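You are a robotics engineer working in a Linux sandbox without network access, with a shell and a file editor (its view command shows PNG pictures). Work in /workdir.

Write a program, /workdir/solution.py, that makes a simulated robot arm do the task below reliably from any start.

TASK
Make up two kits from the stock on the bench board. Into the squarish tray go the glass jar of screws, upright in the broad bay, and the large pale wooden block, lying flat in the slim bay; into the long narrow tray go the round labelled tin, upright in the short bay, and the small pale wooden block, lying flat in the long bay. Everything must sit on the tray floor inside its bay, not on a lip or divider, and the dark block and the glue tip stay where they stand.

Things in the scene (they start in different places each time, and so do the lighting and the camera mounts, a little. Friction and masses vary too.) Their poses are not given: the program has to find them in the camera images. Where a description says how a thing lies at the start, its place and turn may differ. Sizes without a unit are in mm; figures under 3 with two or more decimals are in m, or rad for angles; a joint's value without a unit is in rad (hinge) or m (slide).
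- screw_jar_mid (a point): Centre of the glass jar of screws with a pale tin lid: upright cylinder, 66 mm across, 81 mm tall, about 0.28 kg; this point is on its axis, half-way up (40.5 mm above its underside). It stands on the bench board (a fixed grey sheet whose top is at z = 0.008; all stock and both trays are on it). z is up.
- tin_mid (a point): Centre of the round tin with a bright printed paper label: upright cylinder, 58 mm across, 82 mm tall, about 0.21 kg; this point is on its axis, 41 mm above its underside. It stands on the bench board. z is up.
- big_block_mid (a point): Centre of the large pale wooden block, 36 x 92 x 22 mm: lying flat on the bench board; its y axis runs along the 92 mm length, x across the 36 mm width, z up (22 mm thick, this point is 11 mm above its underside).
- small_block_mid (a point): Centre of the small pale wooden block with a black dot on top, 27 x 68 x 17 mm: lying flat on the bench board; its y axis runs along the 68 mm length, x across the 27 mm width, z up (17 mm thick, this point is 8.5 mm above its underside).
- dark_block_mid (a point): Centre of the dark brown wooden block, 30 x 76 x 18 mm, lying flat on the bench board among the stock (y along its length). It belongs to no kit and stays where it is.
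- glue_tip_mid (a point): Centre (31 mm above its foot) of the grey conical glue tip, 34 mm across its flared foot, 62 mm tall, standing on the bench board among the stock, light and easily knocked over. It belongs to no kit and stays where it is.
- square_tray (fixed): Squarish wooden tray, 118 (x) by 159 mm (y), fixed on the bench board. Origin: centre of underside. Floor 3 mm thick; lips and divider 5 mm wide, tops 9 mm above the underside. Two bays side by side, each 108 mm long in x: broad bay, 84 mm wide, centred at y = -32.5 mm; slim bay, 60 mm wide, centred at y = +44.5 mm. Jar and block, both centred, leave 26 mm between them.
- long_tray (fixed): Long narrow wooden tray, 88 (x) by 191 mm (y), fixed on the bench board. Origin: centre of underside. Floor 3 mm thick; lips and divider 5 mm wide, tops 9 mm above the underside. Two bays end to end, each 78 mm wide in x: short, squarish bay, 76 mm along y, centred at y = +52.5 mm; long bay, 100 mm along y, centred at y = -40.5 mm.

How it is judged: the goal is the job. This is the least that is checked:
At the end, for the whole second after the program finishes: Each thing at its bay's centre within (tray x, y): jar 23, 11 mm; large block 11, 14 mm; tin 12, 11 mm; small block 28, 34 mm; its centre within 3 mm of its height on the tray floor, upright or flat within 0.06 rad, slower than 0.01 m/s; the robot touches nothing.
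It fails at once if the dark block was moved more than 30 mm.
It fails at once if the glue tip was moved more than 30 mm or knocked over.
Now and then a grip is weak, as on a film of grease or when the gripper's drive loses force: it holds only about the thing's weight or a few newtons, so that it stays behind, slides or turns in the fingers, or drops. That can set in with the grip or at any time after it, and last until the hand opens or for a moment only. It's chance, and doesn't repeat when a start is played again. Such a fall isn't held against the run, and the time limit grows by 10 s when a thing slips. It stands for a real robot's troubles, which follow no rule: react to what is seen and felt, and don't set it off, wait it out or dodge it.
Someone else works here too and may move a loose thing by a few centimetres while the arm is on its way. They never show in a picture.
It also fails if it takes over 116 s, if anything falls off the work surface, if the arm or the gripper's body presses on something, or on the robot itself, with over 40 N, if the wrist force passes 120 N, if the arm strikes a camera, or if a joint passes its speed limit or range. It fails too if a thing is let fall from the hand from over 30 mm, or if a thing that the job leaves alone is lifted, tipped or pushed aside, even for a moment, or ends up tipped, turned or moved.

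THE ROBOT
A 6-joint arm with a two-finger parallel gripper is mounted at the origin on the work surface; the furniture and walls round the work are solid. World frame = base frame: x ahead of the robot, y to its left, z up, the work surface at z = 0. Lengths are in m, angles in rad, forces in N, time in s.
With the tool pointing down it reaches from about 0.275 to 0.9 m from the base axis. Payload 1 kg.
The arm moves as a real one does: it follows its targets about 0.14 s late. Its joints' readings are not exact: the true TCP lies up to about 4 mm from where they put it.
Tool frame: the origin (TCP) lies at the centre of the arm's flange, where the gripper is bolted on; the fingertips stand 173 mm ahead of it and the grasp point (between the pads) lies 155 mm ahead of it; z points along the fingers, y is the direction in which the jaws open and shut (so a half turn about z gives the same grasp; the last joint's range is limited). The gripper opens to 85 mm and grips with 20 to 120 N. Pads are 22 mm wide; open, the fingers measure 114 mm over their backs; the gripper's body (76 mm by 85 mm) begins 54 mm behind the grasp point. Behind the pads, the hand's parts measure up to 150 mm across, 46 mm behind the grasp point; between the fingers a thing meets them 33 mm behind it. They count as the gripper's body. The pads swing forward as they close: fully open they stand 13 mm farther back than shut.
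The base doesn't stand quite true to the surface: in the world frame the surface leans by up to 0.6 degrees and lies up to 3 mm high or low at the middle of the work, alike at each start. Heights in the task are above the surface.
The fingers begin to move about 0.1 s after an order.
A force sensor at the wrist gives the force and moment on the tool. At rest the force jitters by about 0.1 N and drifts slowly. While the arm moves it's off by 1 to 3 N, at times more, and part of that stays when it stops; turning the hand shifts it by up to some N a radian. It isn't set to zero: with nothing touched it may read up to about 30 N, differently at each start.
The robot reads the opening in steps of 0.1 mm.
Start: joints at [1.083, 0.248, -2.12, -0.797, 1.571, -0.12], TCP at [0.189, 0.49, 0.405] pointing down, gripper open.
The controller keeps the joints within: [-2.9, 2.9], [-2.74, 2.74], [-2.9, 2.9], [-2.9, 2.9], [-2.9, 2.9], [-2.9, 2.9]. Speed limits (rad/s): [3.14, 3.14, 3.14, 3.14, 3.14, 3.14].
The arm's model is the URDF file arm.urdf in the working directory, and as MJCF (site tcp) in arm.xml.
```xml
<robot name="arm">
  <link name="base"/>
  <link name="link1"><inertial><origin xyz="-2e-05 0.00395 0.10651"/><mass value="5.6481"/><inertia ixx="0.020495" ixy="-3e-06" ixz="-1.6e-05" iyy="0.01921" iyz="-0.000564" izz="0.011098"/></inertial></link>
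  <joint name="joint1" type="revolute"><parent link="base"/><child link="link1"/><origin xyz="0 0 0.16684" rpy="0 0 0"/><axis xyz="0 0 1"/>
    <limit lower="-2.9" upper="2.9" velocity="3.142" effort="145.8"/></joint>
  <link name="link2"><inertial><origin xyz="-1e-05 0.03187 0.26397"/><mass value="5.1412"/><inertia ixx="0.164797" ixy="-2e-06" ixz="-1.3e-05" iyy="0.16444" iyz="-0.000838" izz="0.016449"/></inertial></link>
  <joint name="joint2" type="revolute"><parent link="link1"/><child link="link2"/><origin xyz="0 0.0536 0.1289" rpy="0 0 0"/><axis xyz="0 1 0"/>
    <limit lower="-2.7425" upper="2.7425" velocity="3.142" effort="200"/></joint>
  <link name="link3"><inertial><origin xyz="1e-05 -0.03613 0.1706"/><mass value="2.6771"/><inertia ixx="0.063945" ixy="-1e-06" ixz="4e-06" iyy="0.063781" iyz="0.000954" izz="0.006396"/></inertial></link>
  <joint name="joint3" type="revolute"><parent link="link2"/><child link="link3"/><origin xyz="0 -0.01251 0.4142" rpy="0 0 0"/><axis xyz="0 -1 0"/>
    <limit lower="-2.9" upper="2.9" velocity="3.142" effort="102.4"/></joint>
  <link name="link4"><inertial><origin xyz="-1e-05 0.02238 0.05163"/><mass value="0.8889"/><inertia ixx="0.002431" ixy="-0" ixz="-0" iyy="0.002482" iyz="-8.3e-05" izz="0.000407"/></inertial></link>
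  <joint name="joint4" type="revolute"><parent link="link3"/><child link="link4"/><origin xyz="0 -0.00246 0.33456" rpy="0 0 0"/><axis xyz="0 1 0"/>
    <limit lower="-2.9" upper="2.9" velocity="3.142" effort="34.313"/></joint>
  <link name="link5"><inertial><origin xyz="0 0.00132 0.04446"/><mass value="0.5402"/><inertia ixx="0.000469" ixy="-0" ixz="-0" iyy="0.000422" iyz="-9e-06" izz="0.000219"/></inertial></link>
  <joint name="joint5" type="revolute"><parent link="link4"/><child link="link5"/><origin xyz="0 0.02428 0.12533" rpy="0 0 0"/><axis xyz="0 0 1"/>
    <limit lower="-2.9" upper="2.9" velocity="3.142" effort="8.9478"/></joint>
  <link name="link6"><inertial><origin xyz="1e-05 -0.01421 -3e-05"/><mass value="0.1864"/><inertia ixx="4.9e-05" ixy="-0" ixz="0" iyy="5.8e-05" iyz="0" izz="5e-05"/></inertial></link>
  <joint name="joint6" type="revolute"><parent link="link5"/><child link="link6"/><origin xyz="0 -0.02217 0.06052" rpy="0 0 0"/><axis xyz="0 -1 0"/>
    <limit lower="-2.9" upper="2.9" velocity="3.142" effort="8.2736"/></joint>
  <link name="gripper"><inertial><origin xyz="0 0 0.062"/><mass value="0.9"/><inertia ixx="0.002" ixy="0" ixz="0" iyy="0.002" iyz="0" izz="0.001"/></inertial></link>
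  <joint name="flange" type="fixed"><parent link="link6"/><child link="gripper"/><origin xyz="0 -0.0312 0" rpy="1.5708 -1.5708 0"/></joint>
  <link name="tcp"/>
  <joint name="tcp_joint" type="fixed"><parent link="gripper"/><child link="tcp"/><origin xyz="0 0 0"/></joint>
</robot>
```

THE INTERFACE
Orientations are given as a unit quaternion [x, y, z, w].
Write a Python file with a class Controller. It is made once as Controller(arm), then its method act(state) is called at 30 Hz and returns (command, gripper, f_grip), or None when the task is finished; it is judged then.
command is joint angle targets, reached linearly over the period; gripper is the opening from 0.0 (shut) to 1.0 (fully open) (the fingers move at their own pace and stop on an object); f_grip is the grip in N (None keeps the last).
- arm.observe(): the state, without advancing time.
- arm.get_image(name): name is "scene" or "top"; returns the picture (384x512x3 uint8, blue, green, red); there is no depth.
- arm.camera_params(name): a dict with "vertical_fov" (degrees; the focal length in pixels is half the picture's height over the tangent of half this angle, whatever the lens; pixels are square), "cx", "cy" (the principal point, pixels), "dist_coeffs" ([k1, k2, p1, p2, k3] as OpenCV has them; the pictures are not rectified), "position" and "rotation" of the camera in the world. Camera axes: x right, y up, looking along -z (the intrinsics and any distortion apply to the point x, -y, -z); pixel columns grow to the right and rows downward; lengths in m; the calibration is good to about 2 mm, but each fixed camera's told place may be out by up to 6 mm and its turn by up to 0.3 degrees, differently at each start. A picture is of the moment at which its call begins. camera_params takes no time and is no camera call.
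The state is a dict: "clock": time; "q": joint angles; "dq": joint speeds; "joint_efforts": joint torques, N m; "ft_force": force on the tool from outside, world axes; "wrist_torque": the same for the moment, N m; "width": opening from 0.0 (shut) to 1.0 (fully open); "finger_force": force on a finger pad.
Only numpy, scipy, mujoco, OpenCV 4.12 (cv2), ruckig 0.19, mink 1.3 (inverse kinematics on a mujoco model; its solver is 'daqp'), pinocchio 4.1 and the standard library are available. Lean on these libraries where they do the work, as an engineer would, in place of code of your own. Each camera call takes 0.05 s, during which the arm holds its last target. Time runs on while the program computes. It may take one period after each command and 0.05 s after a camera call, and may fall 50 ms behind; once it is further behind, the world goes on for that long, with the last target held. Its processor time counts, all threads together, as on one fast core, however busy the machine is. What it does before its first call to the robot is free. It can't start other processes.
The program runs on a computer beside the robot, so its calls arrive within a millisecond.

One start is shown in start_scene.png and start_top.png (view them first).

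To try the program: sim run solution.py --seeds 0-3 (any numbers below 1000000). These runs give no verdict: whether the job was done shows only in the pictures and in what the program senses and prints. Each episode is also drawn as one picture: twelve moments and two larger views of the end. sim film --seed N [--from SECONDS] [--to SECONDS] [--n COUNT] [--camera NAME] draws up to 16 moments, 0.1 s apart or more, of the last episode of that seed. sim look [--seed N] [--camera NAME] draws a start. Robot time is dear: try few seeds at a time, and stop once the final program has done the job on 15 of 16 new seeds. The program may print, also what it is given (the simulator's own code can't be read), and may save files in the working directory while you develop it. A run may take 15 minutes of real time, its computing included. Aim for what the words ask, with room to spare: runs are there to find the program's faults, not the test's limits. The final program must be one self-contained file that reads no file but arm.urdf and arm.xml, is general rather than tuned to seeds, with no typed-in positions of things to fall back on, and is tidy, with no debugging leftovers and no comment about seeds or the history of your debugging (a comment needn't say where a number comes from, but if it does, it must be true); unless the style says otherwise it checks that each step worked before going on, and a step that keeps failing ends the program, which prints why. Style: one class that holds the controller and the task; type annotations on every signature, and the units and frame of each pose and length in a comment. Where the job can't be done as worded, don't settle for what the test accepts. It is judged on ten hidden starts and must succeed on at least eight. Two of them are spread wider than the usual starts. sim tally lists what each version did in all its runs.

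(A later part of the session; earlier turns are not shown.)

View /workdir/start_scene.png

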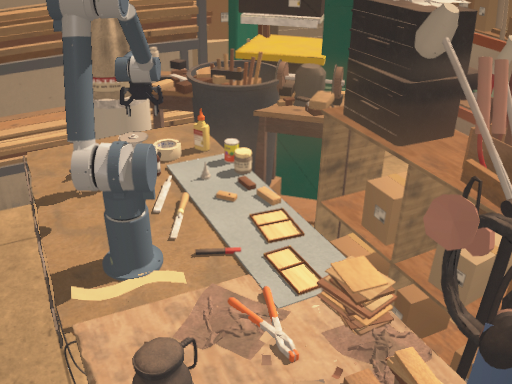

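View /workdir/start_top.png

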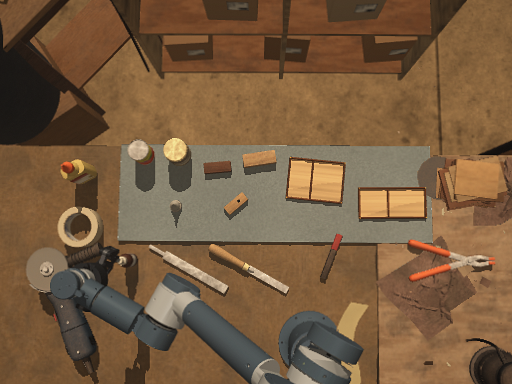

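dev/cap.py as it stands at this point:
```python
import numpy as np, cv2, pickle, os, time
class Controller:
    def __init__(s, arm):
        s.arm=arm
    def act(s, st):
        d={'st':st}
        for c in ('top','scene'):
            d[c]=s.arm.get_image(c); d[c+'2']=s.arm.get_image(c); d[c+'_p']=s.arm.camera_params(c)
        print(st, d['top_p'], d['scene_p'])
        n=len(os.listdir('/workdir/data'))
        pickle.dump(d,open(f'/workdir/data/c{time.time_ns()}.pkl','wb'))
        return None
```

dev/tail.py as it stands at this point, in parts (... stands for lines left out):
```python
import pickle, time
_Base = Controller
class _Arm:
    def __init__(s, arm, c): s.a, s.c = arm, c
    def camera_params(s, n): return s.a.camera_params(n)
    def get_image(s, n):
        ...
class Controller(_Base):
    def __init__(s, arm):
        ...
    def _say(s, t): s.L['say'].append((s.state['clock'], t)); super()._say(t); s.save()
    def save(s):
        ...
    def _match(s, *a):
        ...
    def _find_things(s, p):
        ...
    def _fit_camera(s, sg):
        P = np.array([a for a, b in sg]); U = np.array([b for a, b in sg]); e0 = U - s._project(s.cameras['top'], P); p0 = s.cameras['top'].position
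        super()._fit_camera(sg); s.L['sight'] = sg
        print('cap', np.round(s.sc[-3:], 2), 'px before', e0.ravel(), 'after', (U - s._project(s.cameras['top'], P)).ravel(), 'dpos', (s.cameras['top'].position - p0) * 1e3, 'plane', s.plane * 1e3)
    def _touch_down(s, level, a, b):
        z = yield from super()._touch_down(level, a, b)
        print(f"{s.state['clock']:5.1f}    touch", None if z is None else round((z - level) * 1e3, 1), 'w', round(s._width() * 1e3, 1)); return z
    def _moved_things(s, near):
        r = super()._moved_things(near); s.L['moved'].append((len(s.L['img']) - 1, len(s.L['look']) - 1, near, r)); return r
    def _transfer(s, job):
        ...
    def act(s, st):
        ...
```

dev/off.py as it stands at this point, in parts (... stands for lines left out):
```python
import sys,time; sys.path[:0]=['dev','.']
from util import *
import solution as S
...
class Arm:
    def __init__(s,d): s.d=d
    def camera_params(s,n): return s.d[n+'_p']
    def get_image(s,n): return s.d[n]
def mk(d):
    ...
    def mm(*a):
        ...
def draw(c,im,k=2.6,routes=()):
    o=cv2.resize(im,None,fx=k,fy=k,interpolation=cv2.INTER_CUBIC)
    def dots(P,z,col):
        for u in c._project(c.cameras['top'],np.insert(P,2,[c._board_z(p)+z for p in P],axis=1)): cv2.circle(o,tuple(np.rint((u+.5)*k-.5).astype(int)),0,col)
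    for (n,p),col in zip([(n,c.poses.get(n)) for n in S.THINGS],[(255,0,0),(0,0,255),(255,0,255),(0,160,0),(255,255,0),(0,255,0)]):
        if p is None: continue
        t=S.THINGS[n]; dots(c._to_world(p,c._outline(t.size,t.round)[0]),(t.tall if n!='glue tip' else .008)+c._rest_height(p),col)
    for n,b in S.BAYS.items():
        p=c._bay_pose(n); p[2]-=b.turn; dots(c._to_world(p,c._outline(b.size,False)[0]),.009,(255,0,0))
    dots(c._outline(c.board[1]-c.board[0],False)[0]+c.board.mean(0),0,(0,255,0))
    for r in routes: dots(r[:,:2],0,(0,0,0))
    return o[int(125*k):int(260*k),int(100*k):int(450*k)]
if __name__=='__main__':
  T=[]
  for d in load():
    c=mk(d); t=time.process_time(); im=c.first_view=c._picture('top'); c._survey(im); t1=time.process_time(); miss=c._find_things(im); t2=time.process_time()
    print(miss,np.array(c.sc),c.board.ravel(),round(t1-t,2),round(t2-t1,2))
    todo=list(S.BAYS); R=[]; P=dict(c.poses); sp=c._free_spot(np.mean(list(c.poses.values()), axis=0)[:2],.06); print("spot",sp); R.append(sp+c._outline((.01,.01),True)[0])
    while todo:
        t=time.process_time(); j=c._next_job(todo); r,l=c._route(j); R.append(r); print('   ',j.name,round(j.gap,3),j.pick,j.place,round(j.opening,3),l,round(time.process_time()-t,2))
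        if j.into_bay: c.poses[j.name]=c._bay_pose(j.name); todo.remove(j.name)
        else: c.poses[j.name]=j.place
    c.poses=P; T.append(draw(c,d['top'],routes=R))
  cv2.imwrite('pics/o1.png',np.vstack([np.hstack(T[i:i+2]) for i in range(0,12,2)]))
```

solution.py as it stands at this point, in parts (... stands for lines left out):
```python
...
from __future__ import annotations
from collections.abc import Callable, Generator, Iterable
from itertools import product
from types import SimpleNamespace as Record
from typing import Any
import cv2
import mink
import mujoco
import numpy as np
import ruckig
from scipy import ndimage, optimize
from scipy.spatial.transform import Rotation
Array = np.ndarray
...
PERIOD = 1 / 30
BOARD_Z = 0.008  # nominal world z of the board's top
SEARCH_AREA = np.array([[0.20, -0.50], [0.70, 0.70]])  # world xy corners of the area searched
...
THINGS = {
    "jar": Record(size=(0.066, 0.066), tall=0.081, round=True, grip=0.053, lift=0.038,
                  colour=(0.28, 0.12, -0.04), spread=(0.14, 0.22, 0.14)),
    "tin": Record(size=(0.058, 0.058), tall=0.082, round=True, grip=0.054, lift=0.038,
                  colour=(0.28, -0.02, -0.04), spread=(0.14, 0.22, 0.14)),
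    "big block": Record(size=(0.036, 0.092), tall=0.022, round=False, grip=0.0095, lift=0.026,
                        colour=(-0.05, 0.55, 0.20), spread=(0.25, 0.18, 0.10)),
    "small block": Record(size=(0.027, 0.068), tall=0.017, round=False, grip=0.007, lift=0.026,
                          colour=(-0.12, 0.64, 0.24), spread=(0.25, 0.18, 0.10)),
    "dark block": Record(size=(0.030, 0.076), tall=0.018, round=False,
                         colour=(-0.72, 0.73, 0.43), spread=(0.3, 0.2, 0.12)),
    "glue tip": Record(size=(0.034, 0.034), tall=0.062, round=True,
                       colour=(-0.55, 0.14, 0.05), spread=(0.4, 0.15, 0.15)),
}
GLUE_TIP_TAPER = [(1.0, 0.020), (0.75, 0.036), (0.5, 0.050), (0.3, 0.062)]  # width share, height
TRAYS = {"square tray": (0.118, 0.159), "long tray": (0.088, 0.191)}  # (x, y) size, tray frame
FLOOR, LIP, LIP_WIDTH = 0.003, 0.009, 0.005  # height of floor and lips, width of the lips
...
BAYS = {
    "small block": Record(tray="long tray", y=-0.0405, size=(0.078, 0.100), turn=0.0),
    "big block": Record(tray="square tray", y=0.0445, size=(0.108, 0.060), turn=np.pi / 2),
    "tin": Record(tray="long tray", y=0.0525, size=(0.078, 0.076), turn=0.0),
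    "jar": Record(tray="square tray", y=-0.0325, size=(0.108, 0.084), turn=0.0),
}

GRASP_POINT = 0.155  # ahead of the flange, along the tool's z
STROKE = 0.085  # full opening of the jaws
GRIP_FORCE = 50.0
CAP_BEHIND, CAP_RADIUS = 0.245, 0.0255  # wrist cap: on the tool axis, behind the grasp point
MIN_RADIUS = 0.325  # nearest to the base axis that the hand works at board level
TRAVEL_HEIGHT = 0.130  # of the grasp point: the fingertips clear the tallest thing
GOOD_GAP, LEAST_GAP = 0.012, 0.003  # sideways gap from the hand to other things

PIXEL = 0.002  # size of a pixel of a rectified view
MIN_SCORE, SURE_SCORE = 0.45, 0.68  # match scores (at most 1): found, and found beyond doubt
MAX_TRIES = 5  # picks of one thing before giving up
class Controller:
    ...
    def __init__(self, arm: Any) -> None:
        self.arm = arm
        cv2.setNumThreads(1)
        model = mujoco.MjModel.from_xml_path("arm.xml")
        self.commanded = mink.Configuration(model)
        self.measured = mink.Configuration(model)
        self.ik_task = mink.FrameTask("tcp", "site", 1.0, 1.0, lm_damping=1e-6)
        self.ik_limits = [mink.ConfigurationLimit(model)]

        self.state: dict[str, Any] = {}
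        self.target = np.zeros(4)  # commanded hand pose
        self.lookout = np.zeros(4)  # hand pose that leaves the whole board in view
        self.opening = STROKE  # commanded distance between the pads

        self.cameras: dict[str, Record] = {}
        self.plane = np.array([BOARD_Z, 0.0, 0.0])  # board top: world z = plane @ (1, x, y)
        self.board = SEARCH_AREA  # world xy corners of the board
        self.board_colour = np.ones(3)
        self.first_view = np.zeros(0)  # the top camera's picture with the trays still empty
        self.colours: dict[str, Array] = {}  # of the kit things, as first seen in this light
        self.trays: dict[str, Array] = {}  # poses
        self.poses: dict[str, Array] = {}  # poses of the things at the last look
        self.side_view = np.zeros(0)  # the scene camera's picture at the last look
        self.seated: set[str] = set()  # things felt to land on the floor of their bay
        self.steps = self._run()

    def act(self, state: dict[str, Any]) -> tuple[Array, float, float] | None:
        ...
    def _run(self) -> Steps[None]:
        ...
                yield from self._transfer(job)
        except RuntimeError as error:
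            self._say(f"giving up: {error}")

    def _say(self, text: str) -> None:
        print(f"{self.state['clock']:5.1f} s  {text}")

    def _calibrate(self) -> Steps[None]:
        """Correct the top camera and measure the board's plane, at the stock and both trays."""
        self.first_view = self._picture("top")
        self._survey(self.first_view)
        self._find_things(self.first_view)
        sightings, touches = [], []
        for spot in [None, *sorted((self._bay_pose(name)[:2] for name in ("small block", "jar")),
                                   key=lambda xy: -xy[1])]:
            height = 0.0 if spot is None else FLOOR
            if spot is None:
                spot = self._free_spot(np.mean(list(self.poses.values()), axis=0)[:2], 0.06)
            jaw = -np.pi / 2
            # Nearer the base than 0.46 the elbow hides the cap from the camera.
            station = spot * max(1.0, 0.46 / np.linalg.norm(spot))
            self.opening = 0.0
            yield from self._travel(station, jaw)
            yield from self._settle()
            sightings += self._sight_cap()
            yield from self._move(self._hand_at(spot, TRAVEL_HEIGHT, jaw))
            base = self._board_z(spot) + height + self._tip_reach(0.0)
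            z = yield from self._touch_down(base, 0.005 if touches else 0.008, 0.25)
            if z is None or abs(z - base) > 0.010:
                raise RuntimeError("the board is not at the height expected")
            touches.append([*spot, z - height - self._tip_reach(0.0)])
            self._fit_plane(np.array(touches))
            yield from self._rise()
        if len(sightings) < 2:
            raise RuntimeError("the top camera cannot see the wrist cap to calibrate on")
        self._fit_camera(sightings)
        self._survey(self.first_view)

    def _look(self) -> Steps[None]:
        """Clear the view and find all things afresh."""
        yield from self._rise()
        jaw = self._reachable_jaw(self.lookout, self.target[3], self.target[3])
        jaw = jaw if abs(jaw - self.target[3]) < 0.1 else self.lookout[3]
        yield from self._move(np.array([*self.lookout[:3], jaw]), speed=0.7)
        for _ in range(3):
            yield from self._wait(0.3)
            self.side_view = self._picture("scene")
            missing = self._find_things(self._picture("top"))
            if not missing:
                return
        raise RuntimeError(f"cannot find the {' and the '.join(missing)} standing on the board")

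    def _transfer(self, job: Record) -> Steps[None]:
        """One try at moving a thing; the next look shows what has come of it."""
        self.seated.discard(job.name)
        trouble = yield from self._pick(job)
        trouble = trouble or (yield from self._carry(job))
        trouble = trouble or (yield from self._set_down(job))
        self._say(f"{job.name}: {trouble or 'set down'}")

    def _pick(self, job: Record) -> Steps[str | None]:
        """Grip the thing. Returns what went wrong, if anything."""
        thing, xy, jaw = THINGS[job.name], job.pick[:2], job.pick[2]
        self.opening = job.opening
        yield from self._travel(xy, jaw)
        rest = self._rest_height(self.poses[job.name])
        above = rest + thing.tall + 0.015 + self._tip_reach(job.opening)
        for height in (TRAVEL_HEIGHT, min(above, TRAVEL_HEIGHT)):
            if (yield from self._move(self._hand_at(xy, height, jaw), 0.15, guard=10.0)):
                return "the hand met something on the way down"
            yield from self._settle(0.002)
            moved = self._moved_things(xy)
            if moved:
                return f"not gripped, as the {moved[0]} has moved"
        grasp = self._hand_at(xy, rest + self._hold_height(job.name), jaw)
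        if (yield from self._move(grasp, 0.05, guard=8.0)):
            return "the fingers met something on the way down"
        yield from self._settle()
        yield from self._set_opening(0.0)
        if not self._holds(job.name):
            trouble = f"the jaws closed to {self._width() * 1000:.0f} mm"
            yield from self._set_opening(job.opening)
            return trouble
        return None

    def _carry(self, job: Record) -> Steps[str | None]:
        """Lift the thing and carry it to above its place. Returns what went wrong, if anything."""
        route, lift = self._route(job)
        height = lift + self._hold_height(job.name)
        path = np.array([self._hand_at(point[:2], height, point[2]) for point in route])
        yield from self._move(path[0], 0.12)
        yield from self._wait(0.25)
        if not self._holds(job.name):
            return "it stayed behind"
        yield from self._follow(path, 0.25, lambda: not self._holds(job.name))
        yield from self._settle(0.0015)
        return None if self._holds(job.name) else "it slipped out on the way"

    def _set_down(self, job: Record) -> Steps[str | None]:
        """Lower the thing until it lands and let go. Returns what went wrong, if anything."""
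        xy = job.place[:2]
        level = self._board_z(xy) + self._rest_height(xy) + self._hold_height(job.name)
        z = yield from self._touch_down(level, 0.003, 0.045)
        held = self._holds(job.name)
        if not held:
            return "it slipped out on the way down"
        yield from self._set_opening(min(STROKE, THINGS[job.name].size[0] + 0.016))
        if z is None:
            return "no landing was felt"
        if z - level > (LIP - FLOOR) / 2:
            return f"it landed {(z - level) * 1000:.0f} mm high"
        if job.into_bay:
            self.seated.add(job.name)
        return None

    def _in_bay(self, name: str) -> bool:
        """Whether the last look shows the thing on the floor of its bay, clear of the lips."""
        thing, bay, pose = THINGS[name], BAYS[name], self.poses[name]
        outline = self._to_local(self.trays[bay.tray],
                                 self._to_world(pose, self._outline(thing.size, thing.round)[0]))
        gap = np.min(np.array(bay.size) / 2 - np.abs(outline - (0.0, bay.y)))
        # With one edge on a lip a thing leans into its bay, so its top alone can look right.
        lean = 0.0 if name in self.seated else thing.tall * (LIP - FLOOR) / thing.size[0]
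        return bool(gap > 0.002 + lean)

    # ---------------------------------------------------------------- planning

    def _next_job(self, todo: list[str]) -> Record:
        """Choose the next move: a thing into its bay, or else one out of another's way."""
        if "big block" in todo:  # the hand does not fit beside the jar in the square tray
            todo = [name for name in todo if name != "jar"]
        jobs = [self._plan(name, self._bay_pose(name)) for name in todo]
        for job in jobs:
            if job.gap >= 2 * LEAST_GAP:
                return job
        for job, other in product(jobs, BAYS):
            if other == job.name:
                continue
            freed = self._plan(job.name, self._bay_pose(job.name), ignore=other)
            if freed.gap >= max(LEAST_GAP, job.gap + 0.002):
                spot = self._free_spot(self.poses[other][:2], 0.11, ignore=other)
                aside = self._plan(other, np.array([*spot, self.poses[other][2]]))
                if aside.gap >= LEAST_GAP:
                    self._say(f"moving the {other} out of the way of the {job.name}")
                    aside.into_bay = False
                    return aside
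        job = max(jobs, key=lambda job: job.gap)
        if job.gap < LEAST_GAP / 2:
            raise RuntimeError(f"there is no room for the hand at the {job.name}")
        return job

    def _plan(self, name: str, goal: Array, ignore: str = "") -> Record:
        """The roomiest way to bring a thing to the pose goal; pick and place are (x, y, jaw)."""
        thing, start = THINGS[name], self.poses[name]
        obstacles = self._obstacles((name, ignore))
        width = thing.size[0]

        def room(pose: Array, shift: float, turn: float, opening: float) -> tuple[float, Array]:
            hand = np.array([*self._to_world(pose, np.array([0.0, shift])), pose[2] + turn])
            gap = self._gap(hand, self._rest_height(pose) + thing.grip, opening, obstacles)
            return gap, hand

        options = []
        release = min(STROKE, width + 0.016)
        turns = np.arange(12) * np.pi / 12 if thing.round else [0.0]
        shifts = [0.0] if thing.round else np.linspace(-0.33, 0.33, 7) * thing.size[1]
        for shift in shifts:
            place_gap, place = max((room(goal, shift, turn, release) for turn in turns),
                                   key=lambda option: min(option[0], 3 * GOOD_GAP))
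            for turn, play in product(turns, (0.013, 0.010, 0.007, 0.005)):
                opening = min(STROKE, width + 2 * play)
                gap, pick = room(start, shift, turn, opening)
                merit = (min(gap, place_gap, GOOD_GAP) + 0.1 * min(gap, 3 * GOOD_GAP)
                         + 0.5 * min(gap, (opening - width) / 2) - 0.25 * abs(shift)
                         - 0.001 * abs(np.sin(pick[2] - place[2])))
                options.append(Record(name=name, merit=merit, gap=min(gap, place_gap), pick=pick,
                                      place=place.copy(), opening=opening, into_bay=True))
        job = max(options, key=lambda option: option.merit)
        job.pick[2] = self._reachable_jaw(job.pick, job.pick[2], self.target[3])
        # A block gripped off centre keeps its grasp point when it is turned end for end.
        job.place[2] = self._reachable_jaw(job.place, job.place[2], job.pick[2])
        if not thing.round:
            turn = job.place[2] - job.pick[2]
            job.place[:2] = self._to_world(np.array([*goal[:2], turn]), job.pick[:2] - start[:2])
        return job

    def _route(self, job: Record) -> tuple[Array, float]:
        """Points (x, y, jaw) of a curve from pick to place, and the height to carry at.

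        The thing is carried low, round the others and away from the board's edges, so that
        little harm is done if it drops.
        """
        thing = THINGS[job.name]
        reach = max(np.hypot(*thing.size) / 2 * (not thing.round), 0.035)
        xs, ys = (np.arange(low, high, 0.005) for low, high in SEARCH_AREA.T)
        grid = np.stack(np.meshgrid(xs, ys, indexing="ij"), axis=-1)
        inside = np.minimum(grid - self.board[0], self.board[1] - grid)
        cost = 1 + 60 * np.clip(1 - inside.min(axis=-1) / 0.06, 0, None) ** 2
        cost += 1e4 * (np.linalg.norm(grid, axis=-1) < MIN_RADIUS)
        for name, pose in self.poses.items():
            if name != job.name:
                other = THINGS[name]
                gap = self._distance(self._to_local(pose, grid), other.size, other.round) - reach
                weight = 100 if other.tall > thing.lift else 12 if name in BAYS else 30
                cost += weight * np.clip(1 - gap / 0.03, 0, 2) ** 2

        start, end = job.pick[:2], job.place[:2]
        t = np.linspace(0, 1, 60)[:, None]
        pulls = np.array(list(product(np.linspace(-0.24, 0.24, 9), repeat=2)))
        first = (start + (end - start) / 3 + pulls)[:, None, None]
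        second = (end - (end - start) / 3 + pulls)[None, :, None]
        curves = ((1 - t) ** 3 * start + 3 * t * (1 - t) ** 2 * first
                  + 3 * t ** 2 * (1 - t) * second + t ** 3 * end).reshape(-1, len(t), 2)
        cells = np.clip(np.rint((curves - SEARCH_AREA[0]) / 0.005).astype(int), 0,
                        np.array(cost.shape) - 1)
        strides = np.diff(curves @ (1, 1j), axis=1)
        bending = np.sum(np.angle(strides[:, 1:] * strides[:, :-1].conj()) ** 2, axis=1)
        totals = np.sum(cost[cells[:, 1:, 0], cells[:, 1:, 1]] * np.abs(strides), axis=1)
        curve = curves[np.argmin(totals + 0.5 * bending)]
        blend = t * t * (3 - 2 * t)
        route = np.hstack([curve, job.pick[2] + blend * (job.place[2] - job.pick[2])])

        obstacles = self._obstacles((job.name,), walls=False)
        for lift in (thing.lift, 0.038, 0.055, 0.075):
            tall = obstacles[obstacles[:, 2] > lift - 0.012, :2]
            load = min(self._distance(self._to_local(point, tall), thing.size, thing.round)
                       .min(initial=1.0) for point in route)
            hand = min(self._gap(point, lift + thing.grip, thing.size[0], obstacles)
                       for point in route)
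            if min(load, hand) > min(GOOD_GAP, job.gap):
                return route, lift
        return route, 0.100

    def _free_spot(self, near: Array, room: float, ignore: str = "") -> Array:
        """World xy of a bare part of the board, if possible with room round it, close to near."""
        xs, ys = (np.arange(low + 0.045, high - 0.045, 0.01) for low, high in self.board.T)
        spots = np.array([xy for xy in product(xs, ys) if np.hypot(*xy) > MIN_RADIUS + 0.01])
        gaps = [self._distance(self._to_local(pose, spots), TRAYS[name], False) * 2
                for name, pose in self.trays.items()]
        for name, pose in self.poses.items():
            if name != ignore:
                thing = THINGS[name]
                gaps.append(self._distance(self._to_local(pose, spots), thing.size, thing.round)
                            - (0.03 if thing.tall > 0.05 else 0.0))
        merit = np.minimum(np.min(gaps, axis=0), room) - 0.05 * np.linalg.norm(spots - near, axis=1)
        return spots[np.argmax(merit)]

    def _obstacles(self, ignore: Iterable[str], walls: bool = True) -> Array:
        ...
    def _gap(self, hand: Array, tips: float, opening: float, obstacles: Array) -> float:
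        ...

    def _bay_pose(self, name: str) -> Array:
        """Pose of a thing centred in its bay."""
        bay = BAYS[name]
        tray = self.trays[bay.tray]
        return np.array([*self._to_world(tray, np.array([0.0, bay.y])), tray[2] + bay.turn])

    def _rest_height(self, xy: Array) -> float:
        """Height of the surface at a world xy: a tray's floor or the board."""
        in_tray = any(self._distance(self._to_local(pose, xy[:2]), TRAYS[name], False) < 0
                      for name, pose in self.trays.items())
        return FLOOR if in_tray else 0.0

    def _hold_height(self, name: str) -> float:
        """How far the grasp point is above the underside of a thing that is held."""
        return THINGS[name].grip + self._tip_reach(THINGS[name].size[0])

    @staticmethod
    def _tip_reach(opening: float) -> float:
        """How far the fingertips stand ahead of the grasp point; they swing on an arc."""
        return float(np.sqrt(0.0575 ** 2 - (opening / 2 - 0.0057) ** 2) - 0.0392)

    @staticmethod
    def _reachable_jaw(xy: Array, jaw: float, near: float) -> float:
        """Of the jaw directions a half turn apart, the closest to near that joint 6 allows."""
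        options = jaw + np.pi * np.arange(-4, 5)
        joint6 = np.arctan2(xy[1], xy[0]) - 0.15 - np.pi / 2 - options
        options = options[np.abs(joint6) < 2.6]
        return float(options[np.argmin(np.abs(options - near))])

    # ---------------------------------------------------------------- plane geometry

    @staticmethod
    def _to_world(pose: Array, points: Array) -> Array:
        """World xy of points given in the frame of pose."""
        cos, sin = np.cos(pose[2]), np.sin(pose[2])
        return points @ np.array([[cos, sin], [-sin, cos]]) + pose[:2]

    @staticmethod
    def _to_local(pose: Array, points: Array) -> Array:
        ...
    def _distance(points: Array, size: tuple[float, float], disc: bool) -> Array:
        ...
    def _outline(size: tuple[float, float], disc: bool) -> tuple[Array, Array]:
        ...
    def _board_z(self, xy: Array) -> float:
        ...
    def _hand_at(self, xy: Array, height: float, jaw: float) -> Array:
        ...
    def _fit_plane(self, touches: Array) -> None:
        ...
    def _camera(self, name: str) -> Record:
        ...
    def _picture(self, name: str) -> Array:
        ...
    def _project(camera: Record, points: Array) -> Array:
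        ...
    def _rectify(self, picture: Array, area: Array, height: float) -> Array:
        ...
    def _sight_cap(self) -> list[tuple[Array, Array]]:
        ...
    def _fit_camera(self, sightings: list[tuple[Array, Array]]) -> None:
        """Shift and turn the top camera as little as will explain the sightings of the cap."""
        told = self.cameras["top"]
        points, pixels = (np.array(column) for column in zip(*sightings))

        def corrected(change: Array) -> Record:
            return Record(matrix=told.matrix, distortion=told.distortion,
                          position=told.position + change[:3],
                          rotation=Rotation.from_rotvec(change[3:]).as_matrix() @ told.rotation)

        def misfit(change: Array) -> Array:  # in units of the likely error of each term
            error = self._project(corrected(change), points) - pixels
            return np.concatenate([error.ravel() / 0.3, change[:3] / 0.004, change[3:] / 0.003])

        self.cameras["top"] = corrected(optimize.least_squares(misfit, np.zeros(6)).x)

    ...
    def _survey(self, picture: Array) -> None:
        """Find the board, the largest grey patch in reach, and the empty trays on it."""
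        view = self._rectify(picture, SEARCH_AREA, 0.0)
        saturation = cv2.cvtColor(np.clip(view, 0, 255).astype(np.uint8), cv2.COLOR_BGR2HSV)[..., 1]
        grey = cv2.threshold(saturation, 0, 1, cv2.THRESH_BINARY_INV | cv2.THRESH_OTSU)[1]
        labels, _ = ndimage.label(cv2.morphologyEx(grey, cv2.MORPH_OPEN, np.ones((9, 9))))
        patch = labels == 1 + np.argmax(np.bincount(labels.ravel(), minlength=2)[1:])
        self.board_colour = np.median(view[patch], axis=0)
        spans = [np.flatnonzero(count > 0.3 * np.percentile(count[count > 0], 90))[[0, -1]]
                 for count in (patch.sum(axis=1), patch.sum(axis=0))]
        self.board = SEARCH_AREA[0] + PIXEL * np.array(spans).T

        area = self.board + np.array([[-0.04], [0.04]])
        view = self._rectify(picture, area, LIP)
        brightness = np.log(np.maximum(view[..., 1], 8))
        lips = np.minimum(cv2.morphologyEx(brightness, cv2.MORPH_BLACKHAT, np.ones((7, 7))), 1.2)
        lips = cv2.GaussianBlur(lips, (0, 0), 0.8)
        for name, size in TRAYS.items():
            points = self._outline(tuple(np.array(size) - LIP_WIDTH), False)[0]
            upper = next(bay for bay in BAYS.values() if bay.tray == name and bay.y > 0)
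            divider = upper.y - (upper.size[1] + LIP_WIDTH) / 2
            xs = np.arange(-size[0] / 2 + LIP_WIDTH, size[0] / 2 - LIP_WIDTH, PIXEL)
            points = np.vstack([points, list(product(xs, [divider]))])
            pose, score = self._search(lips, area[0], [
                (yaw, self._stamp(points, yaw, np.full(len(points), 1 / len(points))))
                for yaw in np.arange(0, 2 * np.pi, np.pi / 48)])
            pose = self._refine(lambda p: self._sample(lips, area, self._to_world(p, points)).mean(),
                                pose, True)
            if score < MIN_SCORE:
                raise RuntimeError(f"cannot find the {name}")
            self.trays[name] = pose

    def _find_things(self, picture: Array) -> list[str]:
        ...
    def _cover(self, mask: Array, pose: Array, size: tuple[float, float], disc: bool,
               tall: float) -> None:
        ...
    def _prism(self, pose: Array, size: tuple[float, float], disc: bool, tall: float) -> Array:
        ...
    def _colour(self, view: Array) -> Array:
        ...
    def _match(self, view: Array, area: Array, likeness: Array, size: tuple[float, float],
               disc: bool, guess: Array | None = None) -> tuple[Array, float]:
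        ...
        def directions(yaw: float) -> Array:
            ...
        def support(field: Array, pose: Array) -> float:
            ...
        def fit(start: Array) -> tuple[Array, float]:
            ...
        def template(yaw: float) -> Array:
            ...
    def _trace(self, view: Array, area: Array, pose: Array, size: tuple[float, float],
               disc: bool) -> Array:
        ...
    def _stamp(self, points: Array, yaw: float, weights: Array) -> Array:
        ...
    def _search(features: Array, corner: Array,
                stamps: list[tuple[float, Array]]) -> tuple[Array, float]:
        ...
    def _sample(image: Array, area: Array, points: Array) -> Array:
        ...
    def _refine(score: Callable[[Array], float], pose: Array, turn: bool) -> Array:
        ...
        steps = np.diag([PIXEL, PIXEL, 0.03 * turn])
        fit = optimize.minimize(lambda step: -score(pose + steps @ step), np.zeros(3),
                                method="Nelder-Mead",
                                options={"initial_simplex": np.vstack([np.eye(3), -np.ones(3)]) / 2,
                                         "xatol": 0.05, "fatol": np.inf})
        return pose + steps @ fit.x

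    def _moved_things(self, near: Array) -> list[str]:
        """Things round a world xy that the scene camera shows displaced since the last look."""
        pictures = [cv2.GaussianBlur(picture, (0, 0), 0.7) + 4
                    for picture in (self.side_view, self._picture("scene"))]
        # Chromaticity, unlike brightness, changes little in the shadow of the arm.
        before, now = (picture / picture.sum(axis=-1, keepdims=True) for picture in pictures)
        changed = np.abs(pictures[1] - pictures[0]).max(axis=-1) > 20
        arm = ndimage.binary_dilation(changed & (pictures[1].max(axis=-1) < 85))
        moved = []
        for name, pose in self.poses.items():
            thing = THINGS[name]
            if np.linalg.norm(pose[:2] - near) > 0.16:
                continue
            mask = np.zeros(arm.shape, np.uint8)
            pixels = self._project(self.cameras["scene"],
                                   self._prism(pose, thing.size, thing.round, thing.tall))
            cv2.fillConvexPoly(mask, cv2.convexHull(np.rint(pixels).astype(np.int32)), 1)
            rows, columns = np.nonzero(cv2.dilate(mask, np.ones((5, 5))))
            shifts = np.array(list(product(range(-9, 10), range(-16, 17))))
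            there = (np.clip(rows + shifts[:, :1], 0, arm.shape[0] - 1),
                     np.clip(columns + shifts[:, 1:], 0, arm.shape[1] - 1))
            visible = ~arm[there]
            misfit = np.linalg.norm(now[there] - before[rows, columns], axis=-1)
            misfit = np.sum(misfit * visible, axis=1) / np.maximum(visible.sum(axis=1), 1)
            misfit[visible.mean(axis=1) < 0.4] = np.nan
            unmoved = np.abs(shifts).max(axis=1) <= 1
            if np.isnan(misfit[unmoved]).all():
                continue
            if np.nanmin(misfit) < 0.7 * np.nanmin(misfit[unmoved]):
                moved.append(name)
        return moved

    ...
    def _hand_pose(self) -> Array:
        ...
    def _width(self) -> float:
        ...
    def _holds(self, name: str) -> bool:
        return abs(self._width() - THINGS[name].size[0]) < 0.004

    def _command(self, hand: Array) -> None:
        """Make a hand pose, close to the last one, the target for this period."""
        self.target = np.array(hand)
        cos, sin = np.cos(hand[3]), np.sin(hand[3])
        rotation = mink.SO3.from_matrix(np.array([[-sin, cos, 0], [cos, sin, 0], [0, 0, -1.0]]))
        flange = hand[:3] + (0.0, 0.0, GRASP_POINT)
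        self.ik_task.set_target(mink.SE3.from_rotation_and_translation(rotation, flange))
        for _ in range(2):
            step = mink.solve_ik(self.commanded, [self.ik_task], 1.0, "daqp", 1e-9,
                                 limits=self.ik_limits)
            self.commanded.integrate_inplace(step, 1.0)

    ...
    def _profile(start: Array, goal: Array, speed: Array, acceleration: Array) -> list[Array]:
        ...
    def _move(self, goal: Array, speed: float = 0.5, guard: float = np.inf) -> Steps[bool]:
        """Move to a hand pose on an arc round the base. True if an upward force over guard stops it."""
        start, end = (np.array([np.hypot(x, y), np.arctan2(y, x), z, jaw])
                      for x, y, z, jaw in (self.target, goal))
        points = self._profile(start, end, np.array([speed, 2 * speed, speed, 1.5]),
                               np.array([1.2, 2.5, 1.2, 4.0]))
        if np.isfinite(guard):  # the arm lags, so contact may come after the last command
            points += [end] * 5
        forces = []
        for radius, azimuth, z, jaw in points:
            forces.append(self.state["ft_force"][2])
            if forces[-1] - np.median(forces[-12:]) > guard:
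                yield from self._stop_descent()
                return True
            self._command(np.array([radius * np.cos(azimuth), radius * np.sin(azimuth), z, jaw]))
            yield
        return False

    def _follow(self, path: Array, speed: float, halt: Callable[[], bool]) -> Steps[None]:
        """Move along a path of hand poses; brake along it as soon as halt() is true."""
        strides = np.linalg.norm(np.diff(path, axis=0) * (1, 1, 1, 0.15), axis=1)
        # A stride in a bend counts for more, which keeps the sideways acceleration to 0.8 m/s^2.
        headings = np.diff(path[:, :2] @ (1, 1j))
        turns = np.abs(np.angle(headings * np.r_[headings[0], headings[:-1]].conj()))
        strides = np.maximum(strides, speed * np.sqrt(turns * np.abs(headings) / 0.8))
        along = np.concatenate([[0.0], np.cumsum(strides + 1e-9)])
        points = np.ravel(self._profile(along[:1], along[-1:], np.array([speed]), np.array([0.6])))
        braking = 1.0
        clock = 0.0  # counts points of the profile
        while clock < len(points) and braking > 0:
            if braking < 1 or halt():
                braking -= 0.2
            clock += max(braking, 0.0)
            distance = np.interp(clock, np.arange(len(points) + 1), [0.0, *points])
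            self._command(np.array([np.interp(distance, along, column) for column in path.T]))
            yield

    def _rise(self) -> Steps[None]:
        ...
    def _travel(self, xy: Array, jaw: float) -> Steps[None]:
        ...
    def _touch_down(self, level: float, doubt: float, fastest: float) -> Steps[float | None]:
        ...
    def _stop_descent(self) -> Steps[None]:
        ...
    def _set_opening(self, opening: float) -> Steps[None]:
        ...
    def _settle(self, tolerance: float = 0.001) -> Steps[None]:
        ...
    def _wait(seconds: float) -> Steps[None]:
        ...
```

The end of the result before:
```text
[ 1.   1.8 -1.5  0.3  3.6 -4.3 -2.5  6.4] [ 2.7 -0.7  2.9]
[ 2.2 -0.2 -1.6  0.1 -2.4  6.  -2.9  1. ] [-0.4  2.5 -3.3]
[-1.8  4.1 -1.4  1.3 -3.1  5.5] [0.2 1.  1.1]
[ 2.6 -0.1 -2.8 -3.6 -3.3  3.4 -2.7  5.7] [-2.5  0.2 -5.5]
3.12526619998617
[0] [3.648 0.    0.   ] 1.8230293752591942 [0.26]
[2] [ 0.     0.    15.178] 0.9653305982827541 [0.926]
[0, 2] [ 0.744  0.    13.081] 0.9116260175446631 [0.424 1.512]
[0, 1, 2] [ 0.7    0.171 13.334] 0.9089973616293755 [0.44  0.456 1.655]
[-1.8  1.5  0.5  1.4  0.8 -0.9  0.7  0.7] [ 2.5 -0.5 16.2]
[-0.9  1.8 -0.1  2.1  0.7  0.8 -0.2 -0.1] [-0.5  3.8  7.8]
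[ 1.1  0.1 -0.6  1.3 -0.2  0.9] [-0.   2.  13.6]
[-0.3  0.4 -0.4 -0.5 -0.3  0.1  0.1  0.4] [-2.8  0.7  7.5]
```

```bash
cd /workdir; cat > dev/sc.py <<'E'
import sys; sys.path[:0]=['dev','.']
from off import *
from scipy.optimize import minimize
for d in load():
    c=mk(d); c.plane=np.array([.007,0,.008]); im=c._picture('top'); c._survey(im)
    area=c.board+np.array([[-.04],[.04]]); v=c._rectify(im,area,.009)[...,1]; o=[]
    for n,size in S.TRAYS.items():
        P=c._outline(tuple(np.array(size)-.005),False)[0]
        r=minimize(lambda x:c._sample(v,area,c._to_world(c.trays[n]+x[:3]*[.001,.001,.01],P*(1+x[3:]*.01))).mean(),np.zeros(5),method='Nelder-Mead',options=dict(initial_simplex=np.vstack([np.eye(5),-np.ones(5)])*.7)); o+=list(r.x)
    print(np.round(o,1))
E
python dev/sc.py
```

```text
[-0.1  0.2 -0.1 -0.   0.3 -0.3  0.   0.   0.6 -0.2]
[-0.3  0.4  0.1 -0.4 -0.5 -0.3  0.1 -0.2 -0.2 -0.1]
[-0.2  0.1  0.2 -0.2 -0.  -0.2 -0.1 -0.3 -0.2 -0.6]
[-0.6  0.1  0.1  0.2 -0.1 -0.2  0.3  0.2  0.1  0.2]
[-0.3  0.3  0.1 -0.6 -0.3 -0.4  0.2 -0.1 -0.3 -1.2]
[-0.2  0.2  0.3 -0.6 -0.8 -0.1  0.3  0.1 -0.4 -0.3]
[-0.1  0.2 -0.2  0.1  0.2 -0.4  0.3 -0.1  0.2 -0.4]
[-0.2  0.4  0.1 -0.3 -0.6 -0.   0.3 -0.1 -0.4  0.2]
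[-0.2  0.3 -0.2 -0.5  0.5 -0.3  0.5  0.1  0.2 -0.5]
[-0.2  0.4  0.1 -0.4 -0.3 -0.2  0.  -0.  -0.2 -0.6]
[-0.3  0.2 -0.1  0.2 -0.2 -0.1  0.3 -0.1 -0.1  0. ]
[ 0.1  0.4  0.1 -0.8 -0.2  0.1  0.5  0.  -0.5 -0.9]
```

```bash
cd /workdir; python - <<'E'
s=open('/workdir/solution.py').read()
def rep(a,b):
    global s
    assert s.count(a)==1,(s.count(a),a); s=s.replace(a,b)
rep('''            return np.concatenate([error.ravel() / 0.3, change[:3] / 0.004, change[3:] / 0.003])
''','''            return np.concatenate([error.ravel() / 0.3, change[:3] / (0.005, 0.005, 0.012),
                                   change[3:] / 0.003])
''')
rep('''        """Shift and turn the top camera as little as will explain the sightings of the cap."""''','''        """Shift and turn the top camera as little as will explain the sightings of the cap.

        This takes up the error of the joint readings along with the camera's own.
        """''')
open('/workdir/solution.py','w').write(s)
E
python dev/fit.py x data/r17992161*.pkl
```

```text
[ 1.2  2.1 -1.5  0.3  3.7 -4.2 -2.7  6.3] [ 3.2 -0.8  3.1]
[ 2.1 -0.4 -1.3  0.6 -2.3  6.5 -2.8  1.2] [-0.5  3.2 -4.4]
[-1.9  4.1 -1.4  1.2 -3.1  5.4] [0.3 1.2 1.2]
[ 2.4 -0.4 -2.9 -3.2 -3.1  3.5 -2.5  5.8] [-3.1  0.4 -6.2]
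3.1305387066900328
[0] [3.895 0.    0.   ] 1.6757379759290536 [0.265]
[2] [ 0.     0.    14.251] 0.9908563322065298 [0.867]
[0, 2] [ 1.274  0.    11.017] 0.8237781671583813 [0.422 1.378]
[0, 1, 2] [ 1.335 -0.302 10.706] 0.8142932861685107 [0.431 0.446 1.453]
[-1.6  1.7  0.8  1.2  0.8 -0.9  0.5  0.7] [ 3.7 -0.8 16.3]
[-0.7  1.8 -0.3  1.7  0.6  0.5 -0.2  0. ] [0.  3.4 8.6]
[ 0.8 -0.1 -0.7  0.9 -0.3  0.5] [ 0.8  1.3 14.6]
[-0.5  0.2 -0.3 -0.1 -0.1  0.2  0.1  0.5] [-2.6  0.4  7.1]
```

```bash
cd /workdir; python - <<'E'
s=open('/workdir/solution.py').read()
def rep(a,b):
    global s
    assert s.count(a)==1,(s.count(a),a); s=s.replace(a,b)
def sub(a,b,new):
    global s
    i=s.index(a); j=s.index(b,i); s=s[:i]+new+s[j:]
rep("0.245, 0.0255","0.259, 0.025")
rep("grip=0.007,","grip=0.0085,")
sub("    def _calibrate","    def _in_bay",'''    def _calibrate(self) -> Steps[None]:
        """Correct the top camera and measure the board's plane, at the stock and both trays."""
        self.first_view = self._picture("top")
        self._survey(self.first_view)
        self.opening = 0.0
        for _ in range(MAX_TRIES):
            yield from self._look()
            spot = self._free_spot(np.mean(list(self.poses.values()), axis=0)[:2], 0.07)
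            sightings = yield from self._show_cap(spot)
            if not self._moved_things(spot, 0.11):
                break
        else:
            raise RuntimeError("the stock does not stay still")
        touches = [(yield from self._probe(spot, 0.008))]
        for spot in sorted((self._bay_pose(name)[:2] for name in ("small block", "jar")),
                           key=lambda xy: -xy[1]):
            self._fit_plane(np.array(touches))
            sightings += yield from self._show_cap(spot)
            touches.append((yield from self._probe(spot, 0.006)))
        self._fit_plane(np.array(touches))
        if len(sightings) < 2:
            raise RuntimeError("the top camera cannot see the wrist cap to calibrate on")
        self._fit_camera(sightings)
        self._survey(self.first_view)

    def _show_cap(self, xy: Array) -> Steps[list[tuple[Array, Array]]]:
        """Show the wrist cap to the top camera on the way to hovering over a world xy."""
        # Nearer the base than 0.46 the elbow may hide the cap.
        yield from self._travel(xy * max(1.0, 0.46 / np.linalg.norm(xy)), -np.pi / 2)
        yield from self._settle()
        sightings = self._sight_cap()
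        yield from self._travel(xy, -np.pi / 2)
        return sightings

    def _probe(self, xy: Array, doubt: float) -> Steps[Array]:
        """Touch the surface below with shut fingers; returns the world point on the board's top."""
        offset = self._rest_height(xy) + self._tip_reach(0.0)
        z = yield from self._touch_down(self._board_z(xy) + offset, doubt, 0.2)
        if z is None or abs(z - offset - self._board_z(xy)) > 0.012:
            raise RuntimeError("the board is not at the height expected")
        return np.array([*xy, z - offset])

    def _look(self) -> Steps[None]:
        """Clear the view and find all things afresh."""
        yield from self._rise()
        jaw = np.clip(self.target[3], *self._jaw_range(self.lookout, 0.3))
        yield from self._move(np.array([*self.lookout[:3], jaw]), speed=0.7)
        yield from self._settle(0.005)
        for _ in range(3):
            self.side_view = self._picture("scene")
            missing = self._find_things(self._picture("top"))
            if not missing:
                return
            yield from self._wait(0.5)
        raise RuntimeError(f"cannot find the {' or the '.join(missing)} standing on the board")

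    def _transfer(self, job: Record) -> Steps[None]:
        """One try at moving a thing; the next look shows what has come of it."""
        self.seated.discard(job.name)
        trouble = yield from self._pick(job)
        trouble = trouble or (yield from self._carry(job))
        trouble = trouble or (yield from self._set_down(job))
        self._say(f"{job.name}: {trouble or 'set down'}")

    def _pick(self, job: Record) -> Steps[str | None]:
        """Grip the thing and note job.hold, the grasp point's height over the thing's underside.

        Returns what went wrong, if anything.
        """
        thing, xy, jaw = THINGS[job.name], job.pick[:2], job.pick[2]
        self.opening = job.opening
        yield from self._travel(xy, jaw)
        rest = self._rest_height(self.poses[job.name])
        reach = self._tip_reach(thing.size[0])
        # A last check just above the thing, as well as one before going down among the others.
        for height in (TRAVEL_HEIGHT, rest + thing.tall + 0.012 + reach):
            if (yield from self._move(self._hand_at(xy, height, jaw), 0.15, guard=10.0)):
                return "the hand met something on the way down"
            yield from self._settle(0.002)
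            if moved := self._moved_things(xy, 0.16):
                return f"not gripped, as the {moved[0]} has moved"
        yield from self._move(self._hand_at(xy, rest + job.grip + reach, jaw), 0.05, guard=8.0)
        yield from self._settle()
        underside = self._board_z(xy) + rest
        if self._hand_pose()[2] - reach > underside + max(thing.tall - 0.005, job.grip + 0.002):
            return "the fingers met something on the way down"
        yield from self._set_opening(0.0)
        if abs(self._width() - thing.size[0]) > 0.005:
            trouble = f"the jaws closed to {self._width() * 1000:.0f} mm"
            yield from self._set_opening(job.opening)
            return trouble
        job.hold = self._hand_pose()[2] - underside
        return None

    def _carry(self, job: Record) -> Steps[str | None]:
        """Lift the thing and carry it to above its place. Returns what went wrong, if anything."""
        route, lift = self._route(job)
        path = np.array([self._hand_at(point[:2], lift + job.hold, point[2]) for point in route])
        yield from self._move(path[0], 0.12)
        yield from self._wait(0.25)
        if not self._holds(job.name):
            return "it stayed behind"
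        yield from self._follow(path, 0.25, lambda: not self._holds(job.name))
        yield from self._settle(0.002)
        return None if self._holds(job.name) else "it slipped out on the way"

    def _set_down(self, job: Record) -> Steps[str | None]:
        """Lower the thing until it lands and let go. Returns what went wrong, if anything."""
        xy = job.place[:2]
        level = self._board_z(xy) + self._rest_height(xy) + job.hold
        z = yield from self._touch_down(level, 0.003, 0.045)
        if not self._holds(job.name):
            return "it slipped out on the way down"
        yield from self._set_opening(min(STROKE, THINGS[job.name].size[0] + 2 * RELEASE_PLAY))
        if z is None:
            return "no landing was felt"
        if abs(z - level) > 0.0025:
            return f"it landed {(z - level) * 1000:+.0f} mm off the height expected"
        self.seated.add(job.name)
        return None

''')
rep("things felt to land on the floor of their bay","things last felt to land at the height expected")
rep("GRIP_FORCE = 50.0\n","GRIP_FORCE = 50.0\nRELEASE_PLAY = 0.008  # how far each pad backs off to let go\n")
sub("    def _next_job","    def _route",'''    def _next_job(self, todo: list[str]) -> Record:
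        """Choose the next move: a thing into its bay, or else one to a bare part of the board."""
        if "big block" in todo:  # the hand does not fit beside the jar in the square tray
            todo = [name for name in todo if name != "jar"]
        jobs = [self._plan_aside(name) if self._may_lean(name)
                else self._plan(name, self._bay_pose(name)) for name in todo]
        for job in jobs:
            if job.gap >= 2 * LEAST_GAP:
                return job
        for job, other in product(jobs, BAYS):
            if other != job.name:
                freed = self._plan(job.name, job.goal, ignore=other)
                if freed.gap >= max(LEAST_GAP, job.gap + 0.002):
                    aside = self._plan_aside(other)
                    if aside.gap >= LEAST_GAP:
                        self._say(f"moving the {other} out of the way of the {job.name}")
                        return aside
        job = max(jobs, key=lambda job: job.gap)
        if job.gap < LEAST_GAP / 2:
            raise RuntimeError(f"there is no room for the hand at the {job.name}")
        return job

    def _may_lean(self, name: str) -> bool:
        """Whether a jar or tin may have an edge on a lip.

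        It would keep that lean in the fingers, so it is first stood upright on the bare board.
        """
        thing = THINGS[name]
        return thing.round and self._tray_distance(self.poses[name][:2]) < thing.size[0] / 2 + 0.015

    def _plan_aside(self, name: str) -> Record:
        """A job that brings a thing to a bare part of the board."""
        pose = self.poses[name]
        return self._plan(name, np.array([*self._free_spot(pose[:2], 0.11, name), pose[2]]))

    def _plan(self, name: str, goal: Array, ignore: str = "") -> Record:
        """The roomiest job that brings a thing to the pose goal.

        pick, place: the hand's (x, y, jaw); opening: of the jaws on the way down; grip: height of
        the fingertips over the thing's underside; gap: the least room left at either end.
        """
        thing, start = THINGS[name], self.poses[name]
        obstacles = self._obstacles((name, ignore))
        lips = np.vstack([self._to_world(pose, self._lips(tray)) for tray, pose in self.trays.items()])
        width = thing.size[0]
        load_gap = self._distance(self._to_local(goal, obstacles[:, :2]), thing.size, thing.round).min()

        def room(pose: Array, shift: float, turn: float, play: float) -> tuple[float, Array]:
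            hand = np.array([*self._to_world(pose, np.array([0.0, shift])), pose[2] + turn])
            tips = self._rest_height(pose) + thing.grip
            return self._gap(hand, tips, min(STROKE, width + 2 * play), obstacles), hand

        options = []
        turns = np.arange(12) * np.pi / 12 if thing.round else [0.0]
        for shift in [0.0] if thing.round else np.linspace(-0.33, 0.33, 7) * thing.size[1]:
            place_gap, place = max((room(goal, shift, turn, RELEASE_PLAY) for turn in turns),
                                   key=lambda option: min(option[0], 3 * GOOD_GAP))
            for turn, play in product(turns, (0.013, 0.010, 0.007, 0.005)):
                pick_gap, pick = room(start, shift, turn, play)
                gap, opening = min(pick_gap, place_gap, load_gap), min(STROKE, width + 2 * play)
                grip = thing.grip
                if self._distance(self._to_local(pick, lips), (opening + 0.040, 0.035), False).min() < 0:
                    grip = max(grip, LIP + 0.0025 - self._rest_height(start))  # keep off the lips
                merit = (min(gap, GOOD_GAP) + 0.1 * min(pick_gap, 3 * GOOD_GAP)
                         + 0.5 * min(pick_gap, (opening - width) / 2) - 0.25 * abs(shift)
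                         - (grip - thing.grip) - 0.001 * abs(np.sin(pick[2] - place[2])))
                options.append(Record(name=name, goal=goal, pick=pick, place=place.copy(),
                                      opening=opening, grip=grip, gap=gap, merit=merit))
        job = max(options, key=lambda option: option.merit)
        job.pick[2] = self._reachable_jaw(job.pick, job.pick[2], self.target[3])
        job.place[2] = self._reachable_jaw(job.place, job.place[2], job.pick[2])
        # The grasp point goes with the thing, whichever way round it ends up.
        turned = np.array([*goal[:2], job.place[2] - job.pick[2]])
        job.place[:2] = self._to_world(turned, job.pick[:2] - start[:2])
        return job

''')
rep("lift + thing.grip, thing.size[0]","lift + job.grip, thing.size[0]")
rep('''        gaps = [self._distance(self._to_local(pose, spots), TRAYS[name], False) * 2
                for name, pose in self.trays.items()]
''','''        gaps = [2 * self._tray_distance(spots)]
''')
sub("    def _rest_height","    @staticmethod\n    def _tip_reach",'''    @classmethod
    def _lips(cls, tray: str) -> Array:
        """Points along the middle of a tray's lips and divider, in the tray frame."""
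        size = np.array(TRAYS[tray]) - LIP_WIDTH
        upper = next(bay for bay in BAYS.values() if bay.tray == tray and bay.y > 0)
        divider = upper.y - (upper.size[1] + LIP_WIDTH) / 2
        xs = np.arange(-size[0] / 2 + PIXEL, size[0] / 2 - PIXEL, PIXEL)
        return np.vstack([cls._outline(tuple(size), False)[0], list(product(xs, [divider]))])

    def _tray_distance(self, points: Array) -> Array:
        """Signed distance of world xy points from the nearer tray."""
        return np.min([self._distance(self._to_local(pose, points), TRAYS[name], False)
                       for name, pose in self.trays.items()], axis=0)

    def _rest_height(self, xy: Array) -> float:
        """Height of the surface at a world xy: a tray's floor or the board."""
        return FLOOR if self._tray_distance(xy[:2]) < 0 else 0.0

''')
sub("    @staticmethod\n    def _reachable_jaw","    # ---------------------------------------------------------------- plane",'''    @staticmethod
    def _jaw_range(xy: Array, margin: float) -> Array:
        """Least and greatest jaw direction over a world xy that keep joint 6 a margin from its stops."""
        joint1 = np.arctan2(xy[1], xy[0]) - np.arcsin(WRIST_OFFSET / np.hypot(xy[0], xy[1]))
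        return joint1 - np.pi / 2 + np.array([-1, 1]) * (JOINT6_LIMIT - margin)

    def _reachable_jaw(self, xy: Array, jaw: float, near: float) -> float:
        """Of the jaw directions a half turn apart, the closest to near that joint 6 allows."""
        low, high = self._jaw_range(xy, 0.3)
        options = np.arange(low + (jaw - low) % np.pi, high, np.pi)
        return float(options[np.argmin(np.abs(options - near))])

''')
rep("MIN_RADIUS =","WRIST_OFFSET = 0.0629  # of the tool axis from the plane of the arm\nJOINT6_LIMIT = 2.9\nMIN_RADIUS =")
sub("        for name, size in TRAYS.items():\n            points","            pose, score = self._search(lips",'''        for name in TRAYS:
            points = self._lips(name)
''')
rep('''near: Array) -> list[str]:
        """Things round a world xy that''','''near: Array, radius: float) -> list[str]:
        """Things within radius of a world xy that''')
rep("np.linalg.norm(pose[:2] - near) > 0.16","np.linalg.norm(pose[:2] - near) > radius")
rep('''        return abs(self._width() - THINGS[name].size[0]) < 0.004''','''        """Whether a thing that was gripped is still between the pads, squarely or not."""
        return self._width() > THINGS[name].size[0] / 2''')
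rep('''        cos, sin = np.cos(hand[3]), np.sin(hand[3])
        rotation''','''        jaw = np.clip(hand[3], *self._jaw_range(hand, 0.08))
        cos, sin = np.cos(jaw), np.sin(jaw)
        rotation''')
rep('''        start, end = (np.array([np.hypot(x, y), np.arctan2(y, x), z, jaw])''','''        start, end = (np.array([np.hypot(x, y), np.arctan2(y, x), z, jaw - np.arctan2(y, x)])''')
rep("np.array([speed, 2 * speed, speed, 1.5])","np.array([speed, 2 * speed, speed, 1.9])")
rep("for radius, azimuth, z, jaw in points:","for radius, azimuth, z, twist in points:")
rep("self._command(np.array([radius * np.cos(azimuth), radius * np.sin(azimuth), z, jaw]))","self._command(np.array([radius * np.cos(azimuth), radius * np.sin(azimuth), z,\n                                    azimuth + twist]))")
rep("(1, 1, 1, 0.15)","(1, 1, 1, 0.18)")
open('/workdir/solution.py','w').write(s)
s=open('/workdir/dev/tail.py').read()
rep("def _moved_things(s, near):\n        r = super()._moved_things(near)","def _moved_things(s, near, rad):\n        r = super()._moved_things(near, rad)")
rep("np.round(s.sc[-3:], 2)","np.round(s.sc[-2:], 2)")
open('/workdir/dev/tail.py','w').write(s)
s=open('/workdir/dev/off.py').read()
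rep("if j.into_bay:","if c._rest_height(j.goal)>0:")
rep("else: c.poses[j.name]=j.place","else: c.poses[j.name]=j.goal")
rep("round(j.opening,3),l,","round(j.opening,3),round(j.grip,4),l,")
rep("cv2.imwrite('pics/o1.png',np.vstack([np.hstack(T[i:i+2]) for i in range(0,12,2)]))","for k in range(0,len(T),15): cv2.imwrite('pics/o%d.png'%(k//15),np.vstack([np.hstack(T[i:i+3]) for i in range(k,min(k+15,len(T)),3)]))")
rep("routes=R))","k=1.9,routes=R))")
rep("cv2.circle(o,tuple(np.rint((u+.5)*k-.5).astype(int)),0,col)","cv2.circle(o,tuple(np.rint((u+.5)*k-.5).astype(int)),int(z>0),col)")
open('/workdir/dev/off.py','w').write(s)
E
sed -i '/print(st/d' dev/cap.py; sim run dev/cap.py --seeds 100-132 | tail -1; python dev/off.py > dev/off.txt; grep '^\[' dev/off.txt; awk '/^    /' dev/off.txt | awk '{g=($2=="block")?$3:$2; if(g<0.012)print}'; grep -E 'moving|0.0115| 0.1 0|0.075|0.055 0' dev/off.txt
```

```text
33 run
[] [0.743 0.731 0.796 0.762 0.806 0.62 ] [ 0.278 -0.354  0.554  0.542] 0.3 0.41
[] [0.741 0.763 0.775 0.746 0.652 0.595] [ 0.27  -0.346  0.542  0.546] 0.34 0.81
[] [0.819 0.726 0.735 0.735 0.833 0.654] [ 0.278 -0.342  0.552  0.54 ] 0.35 0.42
[] [0.781 0.718 0.64  0.78  0.75  0.755] [ 0.274 -0.348  0.548  0.534] 0.33 0.75
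[] [0.57  0.623 0.712 0.722 0.763 0.687] [ 0.268 -0.352  0.542  0.538] 0.33 0.42
[] [0.684 0.656 0.724 0.608 0.787 0.699] [ 0.274 -0.354  0.546  0.538] 0.35 0.79
[] [0.665 0.675 0.712 0.762 0.74  0.841] [ 0.274 -0.358  0.55   0.538] 0.36 0.49
[] [0.787 0.708 0.688 0.713 0.758 0.735] [ 0.276 -0.354  0.55   0.54 ] 0.33 0.49
[] [0.645 0.643 0.764 0.74  0.716 0.653] [ 0.274 -0.358  0.548  0.538] 0.33 0.49
[] [0.76  0.692 0.797 0.755 0.747 0.667] [ 0.274 -0.35   0.548  0.542] 0.35 0.45
[] [0.763 0.706 0.828 0.691 0.636 0.691] [ 0.28  -0.354  0.556  0.54 ] 0.32 0.71
[] [0.627 0.618 0.697 0.709 0.769 0.65 ] [ 0.266 -0.354  0.54   0.538] 0.31 0.41
[] [0.699 0.569 0.788 0.768 0.7   0.656] [ 0.28  -0.34   0.554  0.544] 0.32 0.41
[] [0.804 0.712 0.751 0.749 0.761 0.744] [ 0.274 -0.342  0.548  0.55 ] 0.32 0.42
[] [0.806 0.814 0.737 0.689 0.8   0.731] [ 0.276 -0.354  0.548  0.538] 0.31 0.41
[] [0.691 0.63  0.758 0.694 0.655 0.766] [ 0.272 -0.364  0.546  0.528] 0.32 0.7
[] [0.781 0.778 0.807 0.744 0.681 0.698] [ 0.268 -0.34   0.54   0.538] 0.31 0.41
['tin'] [0.765 0.369 0.799 0.48  0.77  0.561] [ 0.272 -0.356  0.544  0.534] 0.32 0.57
    small block 0.009 [0.334 0.337 1.263] [ 0.468  0.04  -0.137] 0.041 0.0085 0.038 0.18
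Traceback (most recent call last):
  File "/workdir/dev/off.py", line 35, in <module>
    t=time.process_time(); j=c._next_job(todo); r,l=c._route(j); R.append(r); print('   ',j.name,round(j.gap,3),j.pick,j.place,round(j.opening,3),round(j.grip,4),l,round(time.process_time()-t,2))
                             ~~~~~~~~~~~^^^^^^
  File "/workdir/solution.py", line 284, in _next_job
    jobs = [self._plan_aside(name) if self._may_lean(name)
                                      ~~~~~~~~~~~~~~^^^^^^
  File "/workdir/solution.py", line 308, in _may_lean
    return thing.round and self._tray_distance(self.poses[name][:2]) < thing.size[0] / 2 + 0.015
                                               ~~~~~~~~~~^^^^^^
KeyError: 'tin'
```

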